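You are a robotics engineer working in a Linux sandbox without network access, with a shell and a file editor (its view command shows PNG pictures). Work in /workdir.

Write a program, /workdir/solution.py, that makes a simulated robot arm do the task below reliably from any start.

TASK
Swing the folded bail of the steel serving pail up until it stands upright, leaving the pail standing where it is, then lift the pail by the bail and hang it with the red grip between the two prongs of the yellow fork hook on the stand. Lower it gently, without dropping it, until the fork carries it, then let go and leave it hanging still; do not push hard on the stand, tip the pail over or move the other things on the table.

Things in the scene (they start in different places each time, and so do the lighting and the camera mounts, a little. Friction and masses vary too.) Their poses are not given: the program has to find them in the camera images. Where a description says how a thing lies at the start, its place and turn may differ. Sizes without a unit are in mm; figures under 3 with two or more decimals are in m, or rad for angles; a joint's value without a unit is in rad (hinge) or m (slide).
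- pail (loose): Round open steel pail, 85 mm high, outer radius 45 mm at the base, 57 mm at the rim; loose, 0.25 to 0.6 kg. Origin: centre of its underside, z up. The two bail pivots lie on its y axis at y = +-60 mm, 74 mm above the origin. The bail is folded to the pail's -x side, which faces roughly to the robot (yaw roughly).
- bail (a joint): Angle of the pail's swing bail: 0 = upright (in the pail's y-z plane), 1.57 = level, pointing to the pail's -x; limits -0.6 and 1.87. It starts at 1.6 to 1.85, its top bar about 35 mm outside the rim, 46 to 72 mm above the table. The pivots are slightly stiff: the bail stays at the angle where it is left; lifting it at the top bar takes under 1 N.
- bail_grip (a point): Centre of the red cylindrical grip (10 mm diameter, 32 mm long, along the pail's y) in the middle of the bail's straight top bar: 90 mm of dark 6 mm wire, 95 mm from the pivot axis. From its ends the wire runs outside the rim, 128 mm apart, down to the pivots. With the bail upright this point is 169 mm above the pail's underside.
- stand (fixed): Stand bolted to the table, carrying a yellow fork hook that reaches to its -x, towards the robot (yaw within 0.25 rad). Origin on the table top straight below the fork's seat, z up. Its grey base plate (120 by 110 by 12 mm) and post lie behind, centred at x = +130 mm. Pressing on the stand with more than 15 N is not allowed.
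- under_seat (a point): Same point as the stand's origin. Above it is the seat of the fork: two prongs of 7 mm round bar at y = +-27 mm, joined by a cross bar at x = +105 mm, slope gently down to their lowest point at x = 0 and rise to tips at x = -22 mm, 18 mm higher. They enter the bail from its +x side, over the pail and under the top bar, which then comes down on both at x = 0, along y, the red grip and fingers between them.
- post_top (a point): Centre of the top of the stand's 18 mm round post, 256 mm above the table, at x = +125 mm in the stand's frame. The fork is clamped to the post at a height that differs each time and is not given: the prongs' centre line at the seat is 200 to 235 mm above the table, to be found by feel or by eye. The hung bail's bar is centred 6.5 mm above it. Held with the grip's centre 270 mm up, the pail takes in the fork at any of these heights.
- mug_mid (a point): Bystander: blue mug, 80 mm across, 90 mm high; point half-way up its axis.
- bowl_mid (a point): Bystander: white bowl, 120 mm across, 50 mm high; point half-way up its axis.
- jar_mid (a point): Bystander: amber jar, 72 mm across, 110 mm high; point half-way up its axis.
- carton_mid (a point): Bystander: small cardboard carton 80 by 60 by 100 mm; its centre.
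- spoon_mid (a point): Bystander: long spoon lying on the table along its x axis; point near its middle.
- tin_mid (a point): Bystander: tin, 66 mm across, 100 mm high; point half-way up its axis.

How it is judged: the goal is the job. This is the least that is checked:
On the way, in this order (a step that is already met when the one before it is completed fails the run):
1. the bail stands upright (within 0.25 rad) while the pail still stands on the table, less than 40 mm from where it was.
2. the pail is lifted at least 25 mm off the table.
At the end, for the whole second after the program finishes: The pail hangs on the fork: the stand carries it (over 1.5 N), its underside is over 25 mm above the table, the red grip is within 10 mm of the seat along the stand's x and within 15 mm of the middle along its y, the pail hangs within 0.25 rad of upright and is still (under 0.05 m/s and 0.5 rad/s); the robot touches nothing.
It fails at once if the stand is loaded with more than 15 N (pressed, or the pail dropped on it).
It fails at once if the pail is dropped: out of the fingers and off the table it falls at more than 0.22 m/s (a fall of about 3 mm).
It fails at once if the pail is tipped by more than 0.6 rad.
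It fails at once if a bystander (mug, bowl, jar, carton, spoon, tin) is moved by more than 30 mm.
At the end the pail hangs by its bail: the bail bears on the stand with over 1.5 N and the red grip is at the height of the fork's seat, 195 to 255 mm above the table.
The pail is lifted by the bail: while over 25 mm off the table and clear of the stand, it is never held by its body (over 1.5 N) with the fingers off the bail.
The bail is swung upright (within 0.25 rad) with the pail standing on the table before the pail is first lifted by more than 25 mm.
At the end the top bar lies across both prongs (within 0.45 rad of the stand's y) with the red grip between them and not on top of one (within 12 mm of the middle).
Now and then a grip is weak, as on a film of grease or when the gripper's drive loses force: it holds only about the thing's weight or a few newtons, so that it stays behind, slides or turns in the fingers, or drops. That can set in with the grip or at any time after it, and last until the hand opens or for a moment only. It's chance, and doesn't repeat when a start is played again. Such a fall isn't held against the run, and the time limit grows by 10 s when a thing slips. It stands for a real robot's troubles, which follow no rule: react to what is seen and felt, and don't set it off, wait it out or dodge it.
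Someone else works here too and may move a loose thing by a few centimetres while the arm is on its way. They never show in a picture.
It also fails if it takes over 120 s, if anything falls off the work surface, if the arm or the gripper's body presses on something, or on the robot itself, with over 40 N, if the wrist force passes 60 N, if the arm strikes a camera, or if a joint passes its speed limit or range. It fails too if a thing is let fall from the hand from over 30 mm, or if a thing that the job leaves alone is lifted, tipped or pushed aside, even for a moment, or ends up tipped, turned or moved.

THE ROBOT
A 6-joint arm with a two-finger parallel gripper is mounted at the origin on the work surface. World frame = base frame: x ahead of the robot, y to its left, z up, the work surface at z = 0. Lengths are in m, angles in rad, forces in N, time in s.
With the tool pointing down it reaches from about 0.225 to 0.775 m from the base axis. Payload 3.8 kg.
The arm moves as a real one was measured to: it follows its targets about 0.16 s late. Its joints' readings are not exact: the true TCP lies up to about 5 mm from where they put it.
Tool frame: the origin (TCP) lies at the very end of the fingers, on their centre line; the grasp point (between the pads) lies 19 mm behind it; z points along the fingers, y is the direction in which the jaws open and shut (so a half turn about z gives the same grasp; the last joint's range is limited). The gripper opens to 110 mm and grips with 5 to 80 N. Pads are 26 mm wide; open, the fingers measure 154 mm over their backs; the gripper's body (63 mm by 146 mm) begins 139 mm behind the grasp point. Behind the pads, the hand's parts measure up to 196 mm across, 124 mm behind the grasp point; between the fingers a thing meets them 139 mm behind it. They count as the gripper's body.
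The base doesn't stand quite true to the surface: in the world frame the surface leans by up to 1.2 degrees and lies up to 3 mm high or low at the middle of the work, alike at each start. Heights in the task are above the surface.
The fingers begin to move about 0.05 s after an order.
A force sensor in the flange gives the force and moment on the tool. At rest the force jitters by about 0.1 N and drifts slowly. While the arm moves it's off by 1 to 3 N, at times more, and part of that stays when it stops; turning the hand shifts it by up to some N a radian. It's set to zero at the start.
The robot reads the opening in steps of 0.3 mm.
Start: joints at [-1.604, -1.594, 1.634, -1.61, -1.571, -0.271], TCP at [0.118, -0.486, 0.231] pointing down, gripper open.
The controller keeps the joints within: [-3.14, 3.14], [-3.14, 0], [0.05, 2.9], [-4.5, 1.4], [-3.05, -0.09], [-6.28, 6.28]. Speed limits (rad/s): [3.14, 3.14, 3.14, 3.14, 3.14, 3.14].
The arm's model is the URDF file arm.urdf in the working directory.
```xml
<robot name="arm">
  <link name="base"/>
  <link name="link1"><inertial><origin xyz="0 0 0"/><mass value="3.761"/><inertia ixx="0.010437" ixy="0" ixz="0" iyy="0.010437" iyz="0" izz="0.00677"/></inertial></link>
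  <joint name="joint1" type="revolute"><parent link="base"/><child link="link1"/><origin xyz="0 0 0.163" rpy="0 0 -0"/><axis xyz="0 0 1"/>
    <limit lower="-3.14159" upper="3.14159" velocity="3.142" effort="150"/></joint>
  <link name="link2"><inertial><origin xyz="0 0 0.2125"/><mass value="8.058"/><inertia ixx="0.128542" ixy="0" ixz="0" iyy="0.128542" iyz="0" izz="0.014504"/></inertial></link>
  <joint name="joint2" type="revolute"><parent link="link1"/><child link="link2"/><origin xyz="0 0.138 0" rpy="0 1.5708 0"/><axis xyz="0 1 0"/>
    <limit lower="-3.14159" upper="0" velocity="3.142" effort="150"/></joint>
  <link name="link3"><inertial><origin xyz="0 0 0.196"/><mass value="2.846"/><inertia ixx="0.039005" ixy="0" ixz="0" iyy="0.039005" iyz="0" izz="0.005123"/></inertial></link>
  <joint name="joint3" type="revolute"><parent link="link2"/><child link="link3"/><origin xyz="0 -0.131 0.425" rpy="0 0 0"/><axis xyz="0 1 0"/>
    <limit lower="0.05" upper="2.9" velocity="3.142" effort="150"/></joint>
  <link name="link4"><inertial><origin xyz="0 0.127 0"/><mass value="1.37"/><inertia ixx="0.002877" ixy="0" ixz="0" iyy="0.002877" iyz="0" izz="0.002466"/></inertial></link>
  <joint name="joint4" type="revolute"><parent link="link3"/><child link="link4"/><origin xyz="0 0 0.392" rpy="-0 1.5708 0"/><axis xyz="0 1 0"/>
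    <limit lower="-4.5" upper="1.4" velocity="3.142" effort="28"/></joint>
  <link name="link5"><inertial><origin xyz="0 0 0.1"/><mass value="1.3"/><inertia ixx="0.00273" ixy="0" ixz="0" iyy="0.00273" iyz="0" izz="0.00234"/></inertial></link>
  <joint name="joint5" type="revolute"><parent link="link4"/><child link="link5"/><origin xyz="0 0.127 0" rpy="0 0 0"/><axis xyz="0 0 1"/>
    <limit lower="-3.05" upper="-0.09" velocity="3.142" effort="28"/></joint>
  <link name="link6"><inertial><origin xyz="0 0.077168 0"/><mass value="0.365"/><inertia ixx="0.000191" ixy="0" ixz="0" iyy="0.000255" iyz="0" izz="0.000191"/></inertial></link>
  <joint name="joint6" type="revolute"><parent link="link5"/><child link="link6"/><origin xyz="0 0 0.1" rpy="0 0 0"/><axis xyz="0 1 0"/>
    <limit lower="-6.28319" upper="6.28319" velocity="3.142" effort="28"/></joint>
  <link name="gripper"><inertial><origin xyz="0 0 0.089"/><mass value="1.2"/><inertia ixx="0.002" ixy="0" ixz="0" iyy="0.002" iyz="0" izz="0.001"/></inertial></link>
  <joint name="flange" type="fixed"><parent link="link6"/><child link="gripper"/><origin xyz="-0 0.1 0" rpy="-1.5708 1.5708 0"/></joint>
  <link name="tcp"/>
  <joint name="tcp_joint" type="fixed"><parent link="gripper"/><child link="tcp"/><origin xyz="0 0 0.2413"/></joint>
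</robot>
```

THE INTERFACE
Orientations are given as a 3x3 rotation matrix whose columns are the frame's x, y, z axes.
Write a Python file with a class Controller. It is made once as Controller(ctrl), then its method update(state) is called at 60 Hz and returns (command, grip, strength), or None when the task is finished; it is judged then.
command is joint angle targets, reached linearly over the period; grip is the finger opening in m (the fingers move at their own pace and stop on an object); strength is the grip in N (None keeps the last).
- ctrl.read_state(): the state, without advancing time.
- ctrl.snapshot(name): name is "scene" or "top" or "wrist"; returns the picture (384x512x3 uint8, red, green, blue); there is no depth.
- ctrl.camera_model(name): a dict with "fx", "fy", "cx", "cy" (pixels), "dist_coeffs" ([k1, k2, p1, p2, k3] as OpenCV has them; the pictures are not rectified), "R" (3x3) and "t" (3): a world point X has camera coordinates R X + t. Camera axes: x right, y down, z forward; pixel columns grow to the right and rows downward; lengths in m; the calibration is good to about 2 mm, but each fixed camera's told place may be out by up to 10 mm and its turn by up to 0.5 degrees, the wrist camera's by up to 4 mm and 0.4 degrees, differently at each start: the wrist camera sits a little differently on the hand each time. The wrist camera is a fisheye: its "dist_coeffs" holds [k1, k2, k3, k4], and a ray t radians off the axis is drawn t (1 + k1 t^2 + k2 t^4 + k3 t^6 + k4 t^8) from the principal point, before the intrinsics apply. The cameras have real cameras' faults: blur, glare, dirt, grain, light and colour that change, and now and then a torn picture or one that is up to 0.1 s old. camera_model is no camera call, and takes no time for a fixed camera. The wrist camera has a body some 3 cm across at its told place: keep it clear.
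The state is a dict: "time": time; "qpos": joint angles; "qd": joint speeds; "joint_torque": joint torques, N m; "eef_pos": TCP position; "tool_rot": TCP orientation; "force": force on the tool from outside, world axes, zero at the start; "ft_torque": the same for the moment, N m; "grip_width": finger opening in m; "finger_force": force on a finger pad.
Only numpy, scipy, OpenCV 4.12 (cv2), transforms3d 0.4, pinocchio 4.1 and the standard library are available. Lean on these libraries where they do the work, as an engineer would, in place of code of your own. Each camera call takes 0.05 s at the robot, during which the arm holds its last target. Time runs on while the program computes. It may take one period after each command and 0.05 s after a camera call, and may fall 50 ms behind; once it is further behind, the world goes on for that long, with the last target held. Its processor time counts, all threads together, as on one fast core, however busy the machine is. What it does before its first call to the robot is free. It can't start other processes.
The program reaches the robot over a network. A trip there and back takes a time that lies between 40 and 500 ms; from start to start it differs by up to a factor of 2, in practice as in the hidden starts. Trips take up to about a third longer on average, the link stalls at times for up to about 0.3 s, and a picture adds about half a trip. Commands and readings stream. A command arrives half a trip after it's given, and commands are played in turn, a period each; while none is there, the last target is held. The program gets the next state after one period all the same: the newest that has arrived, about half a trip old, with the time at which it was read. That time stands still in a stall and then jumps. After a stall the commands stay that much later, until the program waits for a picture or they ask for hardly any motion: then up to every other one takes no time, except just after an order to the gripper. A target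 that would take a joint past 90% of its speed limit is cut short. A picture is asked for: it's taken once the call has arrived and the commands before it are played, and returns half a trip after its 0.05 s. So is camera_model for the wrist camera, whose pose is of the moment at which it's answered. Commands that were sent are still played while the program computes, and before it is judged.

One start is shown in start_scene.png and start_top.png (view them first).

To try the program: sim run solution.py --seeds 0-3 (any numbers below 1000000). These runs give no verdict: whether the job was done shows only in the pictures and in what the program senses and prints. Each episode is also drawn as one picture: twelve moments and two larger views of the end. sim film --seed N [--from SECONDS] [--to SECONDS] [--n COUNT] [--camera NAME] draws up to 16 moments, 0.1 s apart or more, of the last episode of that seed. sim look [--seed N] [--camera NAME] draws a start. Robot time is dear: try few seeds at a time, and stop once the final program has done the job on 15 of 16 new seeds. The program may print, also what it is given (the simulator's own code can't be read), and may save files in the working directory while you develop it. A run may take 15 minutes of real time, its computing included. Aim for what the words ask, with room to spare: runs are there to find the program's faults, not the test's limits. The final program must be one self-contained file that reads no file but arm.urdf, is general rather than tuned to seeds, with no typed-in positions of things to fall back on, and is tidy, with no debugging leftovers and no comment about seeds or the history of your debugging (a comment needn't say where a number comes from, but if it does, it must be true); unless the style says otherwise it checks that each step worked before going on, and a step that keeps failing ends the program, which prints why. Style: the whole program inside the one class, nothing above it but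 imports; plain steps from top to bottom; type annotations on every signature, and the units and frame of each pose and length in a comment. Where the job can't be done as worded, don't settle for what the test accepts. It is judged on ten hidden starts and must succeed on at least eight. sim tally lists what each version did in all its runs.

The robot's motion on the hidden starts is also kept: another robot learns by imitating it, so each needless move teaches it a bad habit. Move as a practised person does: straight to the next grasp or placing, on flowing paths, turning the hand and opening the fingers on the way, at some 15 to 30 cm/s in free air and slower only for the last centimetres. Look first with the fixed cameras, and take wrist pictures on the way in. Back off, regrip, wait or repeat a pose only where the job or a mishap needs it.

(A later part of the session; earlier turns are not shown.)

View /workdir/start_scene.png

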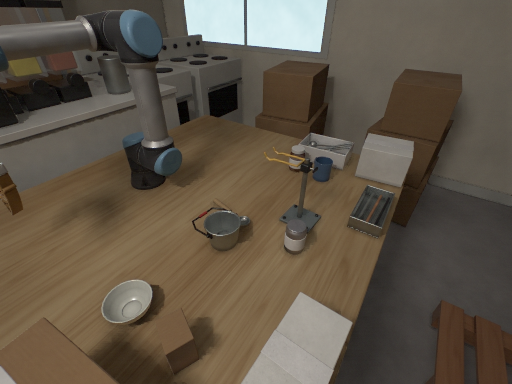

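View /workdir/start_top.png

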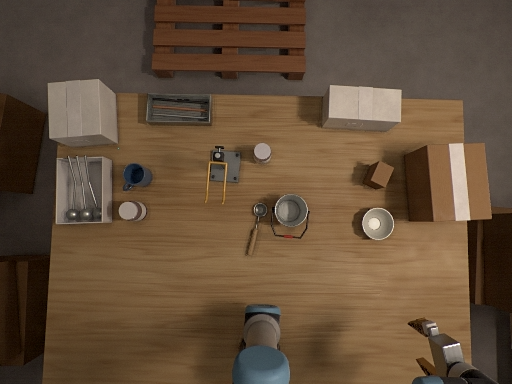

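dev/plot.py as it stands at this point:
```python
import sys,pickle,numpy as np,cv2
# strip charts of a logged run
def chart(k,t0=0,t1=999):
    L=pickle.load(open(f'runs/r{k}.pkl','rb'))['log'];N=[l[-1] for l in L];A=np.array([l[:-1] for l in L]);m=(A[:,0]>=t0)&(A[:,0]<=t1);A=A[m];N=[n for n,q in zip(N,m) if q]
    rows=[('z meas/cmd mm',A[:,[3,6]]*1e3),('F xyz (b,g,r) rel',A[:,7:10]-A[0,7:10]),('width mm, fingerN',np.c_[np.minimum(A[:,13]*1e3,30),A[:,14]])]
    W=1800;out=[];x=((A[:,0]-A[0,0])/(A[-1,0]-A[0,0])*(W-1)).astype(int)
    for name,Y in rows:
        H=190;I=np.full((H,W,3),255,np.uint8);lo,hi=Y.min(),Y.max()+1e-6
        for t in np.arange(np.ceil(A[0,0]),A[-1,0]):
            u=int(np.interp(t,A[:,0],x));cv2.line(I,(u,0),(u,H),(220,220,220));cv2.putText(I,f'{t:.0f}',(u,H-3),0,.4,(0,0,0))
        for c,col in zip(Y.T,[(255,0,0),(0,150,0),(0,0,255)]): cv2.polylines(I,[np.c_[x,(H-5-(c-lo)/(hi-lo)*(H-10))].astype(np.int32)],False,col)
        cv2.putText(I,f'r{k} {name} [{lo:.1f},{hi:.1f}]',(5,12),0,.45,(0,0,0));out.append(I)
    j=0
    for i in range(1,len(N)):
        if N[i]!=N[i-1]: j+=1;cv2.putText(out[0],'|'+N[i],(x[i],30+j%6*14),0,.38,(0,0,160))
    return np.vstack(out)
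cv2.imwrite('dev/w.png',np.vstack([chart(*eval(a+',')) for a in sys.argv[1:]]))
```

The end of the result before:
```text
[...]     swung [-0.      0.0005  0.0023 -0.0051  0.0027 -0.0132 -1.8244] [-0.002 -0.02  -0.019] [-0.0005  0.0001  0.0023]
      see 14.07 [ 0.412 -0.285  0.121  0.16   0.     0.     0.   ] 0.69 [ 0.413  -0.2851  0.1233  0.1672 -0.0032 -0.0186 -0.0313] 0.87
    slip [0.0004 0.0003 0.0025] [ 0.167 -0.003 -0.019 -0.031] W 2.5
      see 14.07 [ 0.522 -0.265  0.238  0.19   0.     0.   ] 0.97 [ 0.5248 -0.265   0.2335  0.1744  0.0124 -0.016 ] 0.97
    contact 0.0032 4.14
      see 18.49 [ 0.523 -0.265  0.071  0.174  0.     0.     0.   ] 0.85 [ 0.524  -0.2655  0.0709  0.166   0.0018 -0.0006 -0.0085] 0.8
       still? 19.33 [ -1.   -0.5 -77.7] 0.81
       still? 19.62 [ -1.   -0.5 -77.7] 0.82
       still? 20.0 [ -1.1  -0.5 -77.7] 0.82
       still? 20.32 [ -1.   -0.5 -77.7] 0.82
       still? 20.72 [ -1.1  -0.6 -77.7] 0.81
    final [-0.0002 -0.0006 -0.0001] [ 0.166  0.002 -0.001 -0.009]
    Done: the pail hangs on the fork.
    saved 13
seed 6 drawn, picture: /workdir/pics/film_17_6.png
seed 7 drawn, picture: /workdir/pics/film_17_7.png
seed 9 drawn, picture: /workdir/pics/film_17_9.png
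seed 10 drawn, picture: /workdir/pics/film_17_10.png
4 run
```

View /workdir/pics/film_17_7.png

```bash
cd /workdir; python3 dev/plot.py 12,9 13,14; sim film --seed 7 --from 10.8 --to 12.4 --n 16 --camera scene
```

View /workdir/dev/w.png

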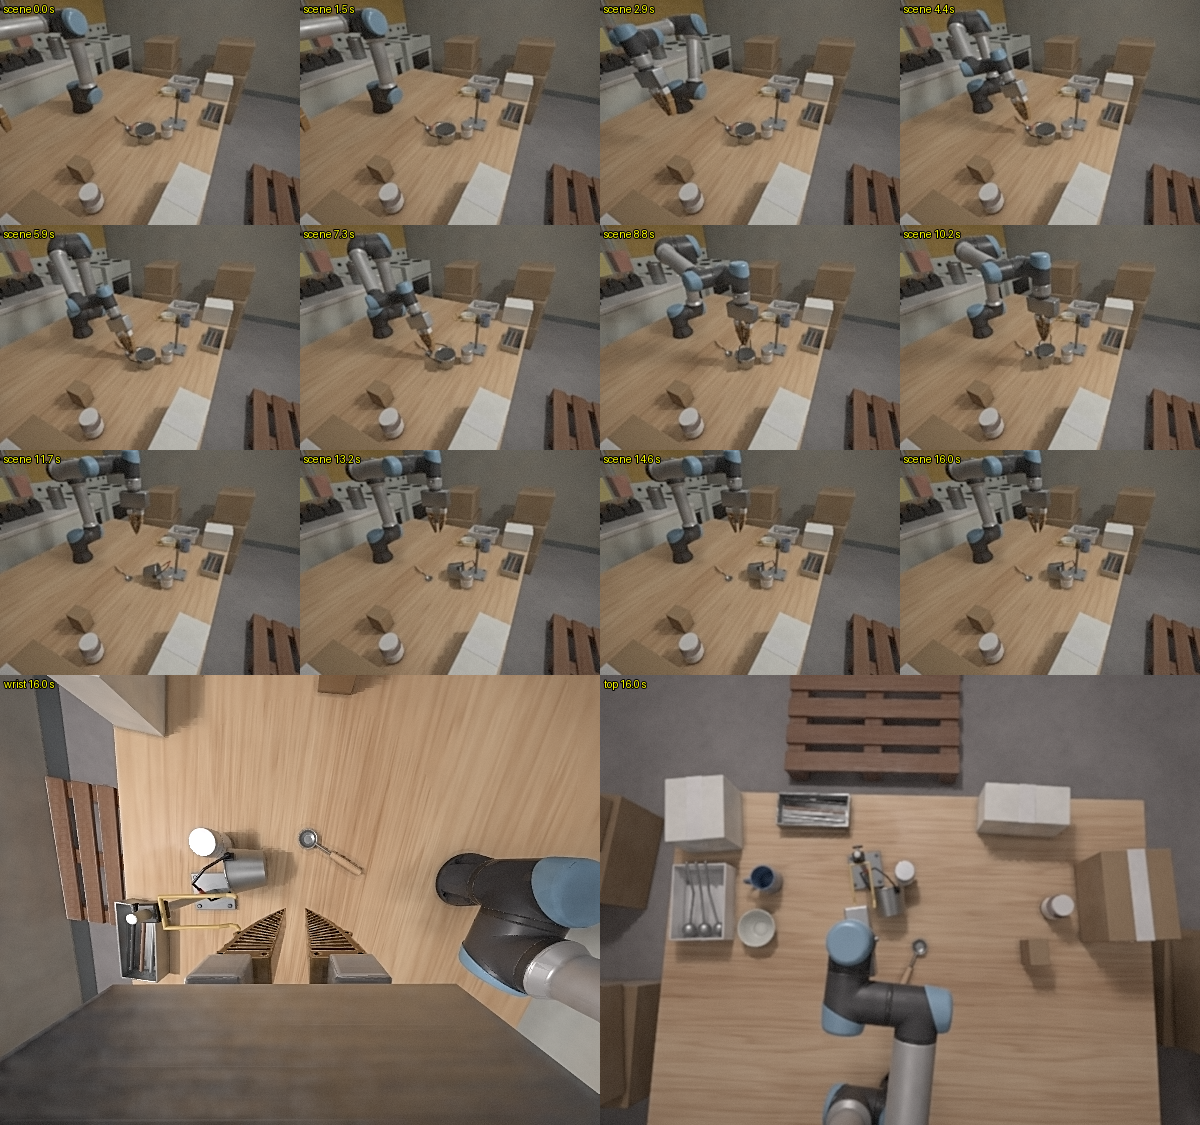

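```text
picture: /workdir/pics/part_0_7.png
```

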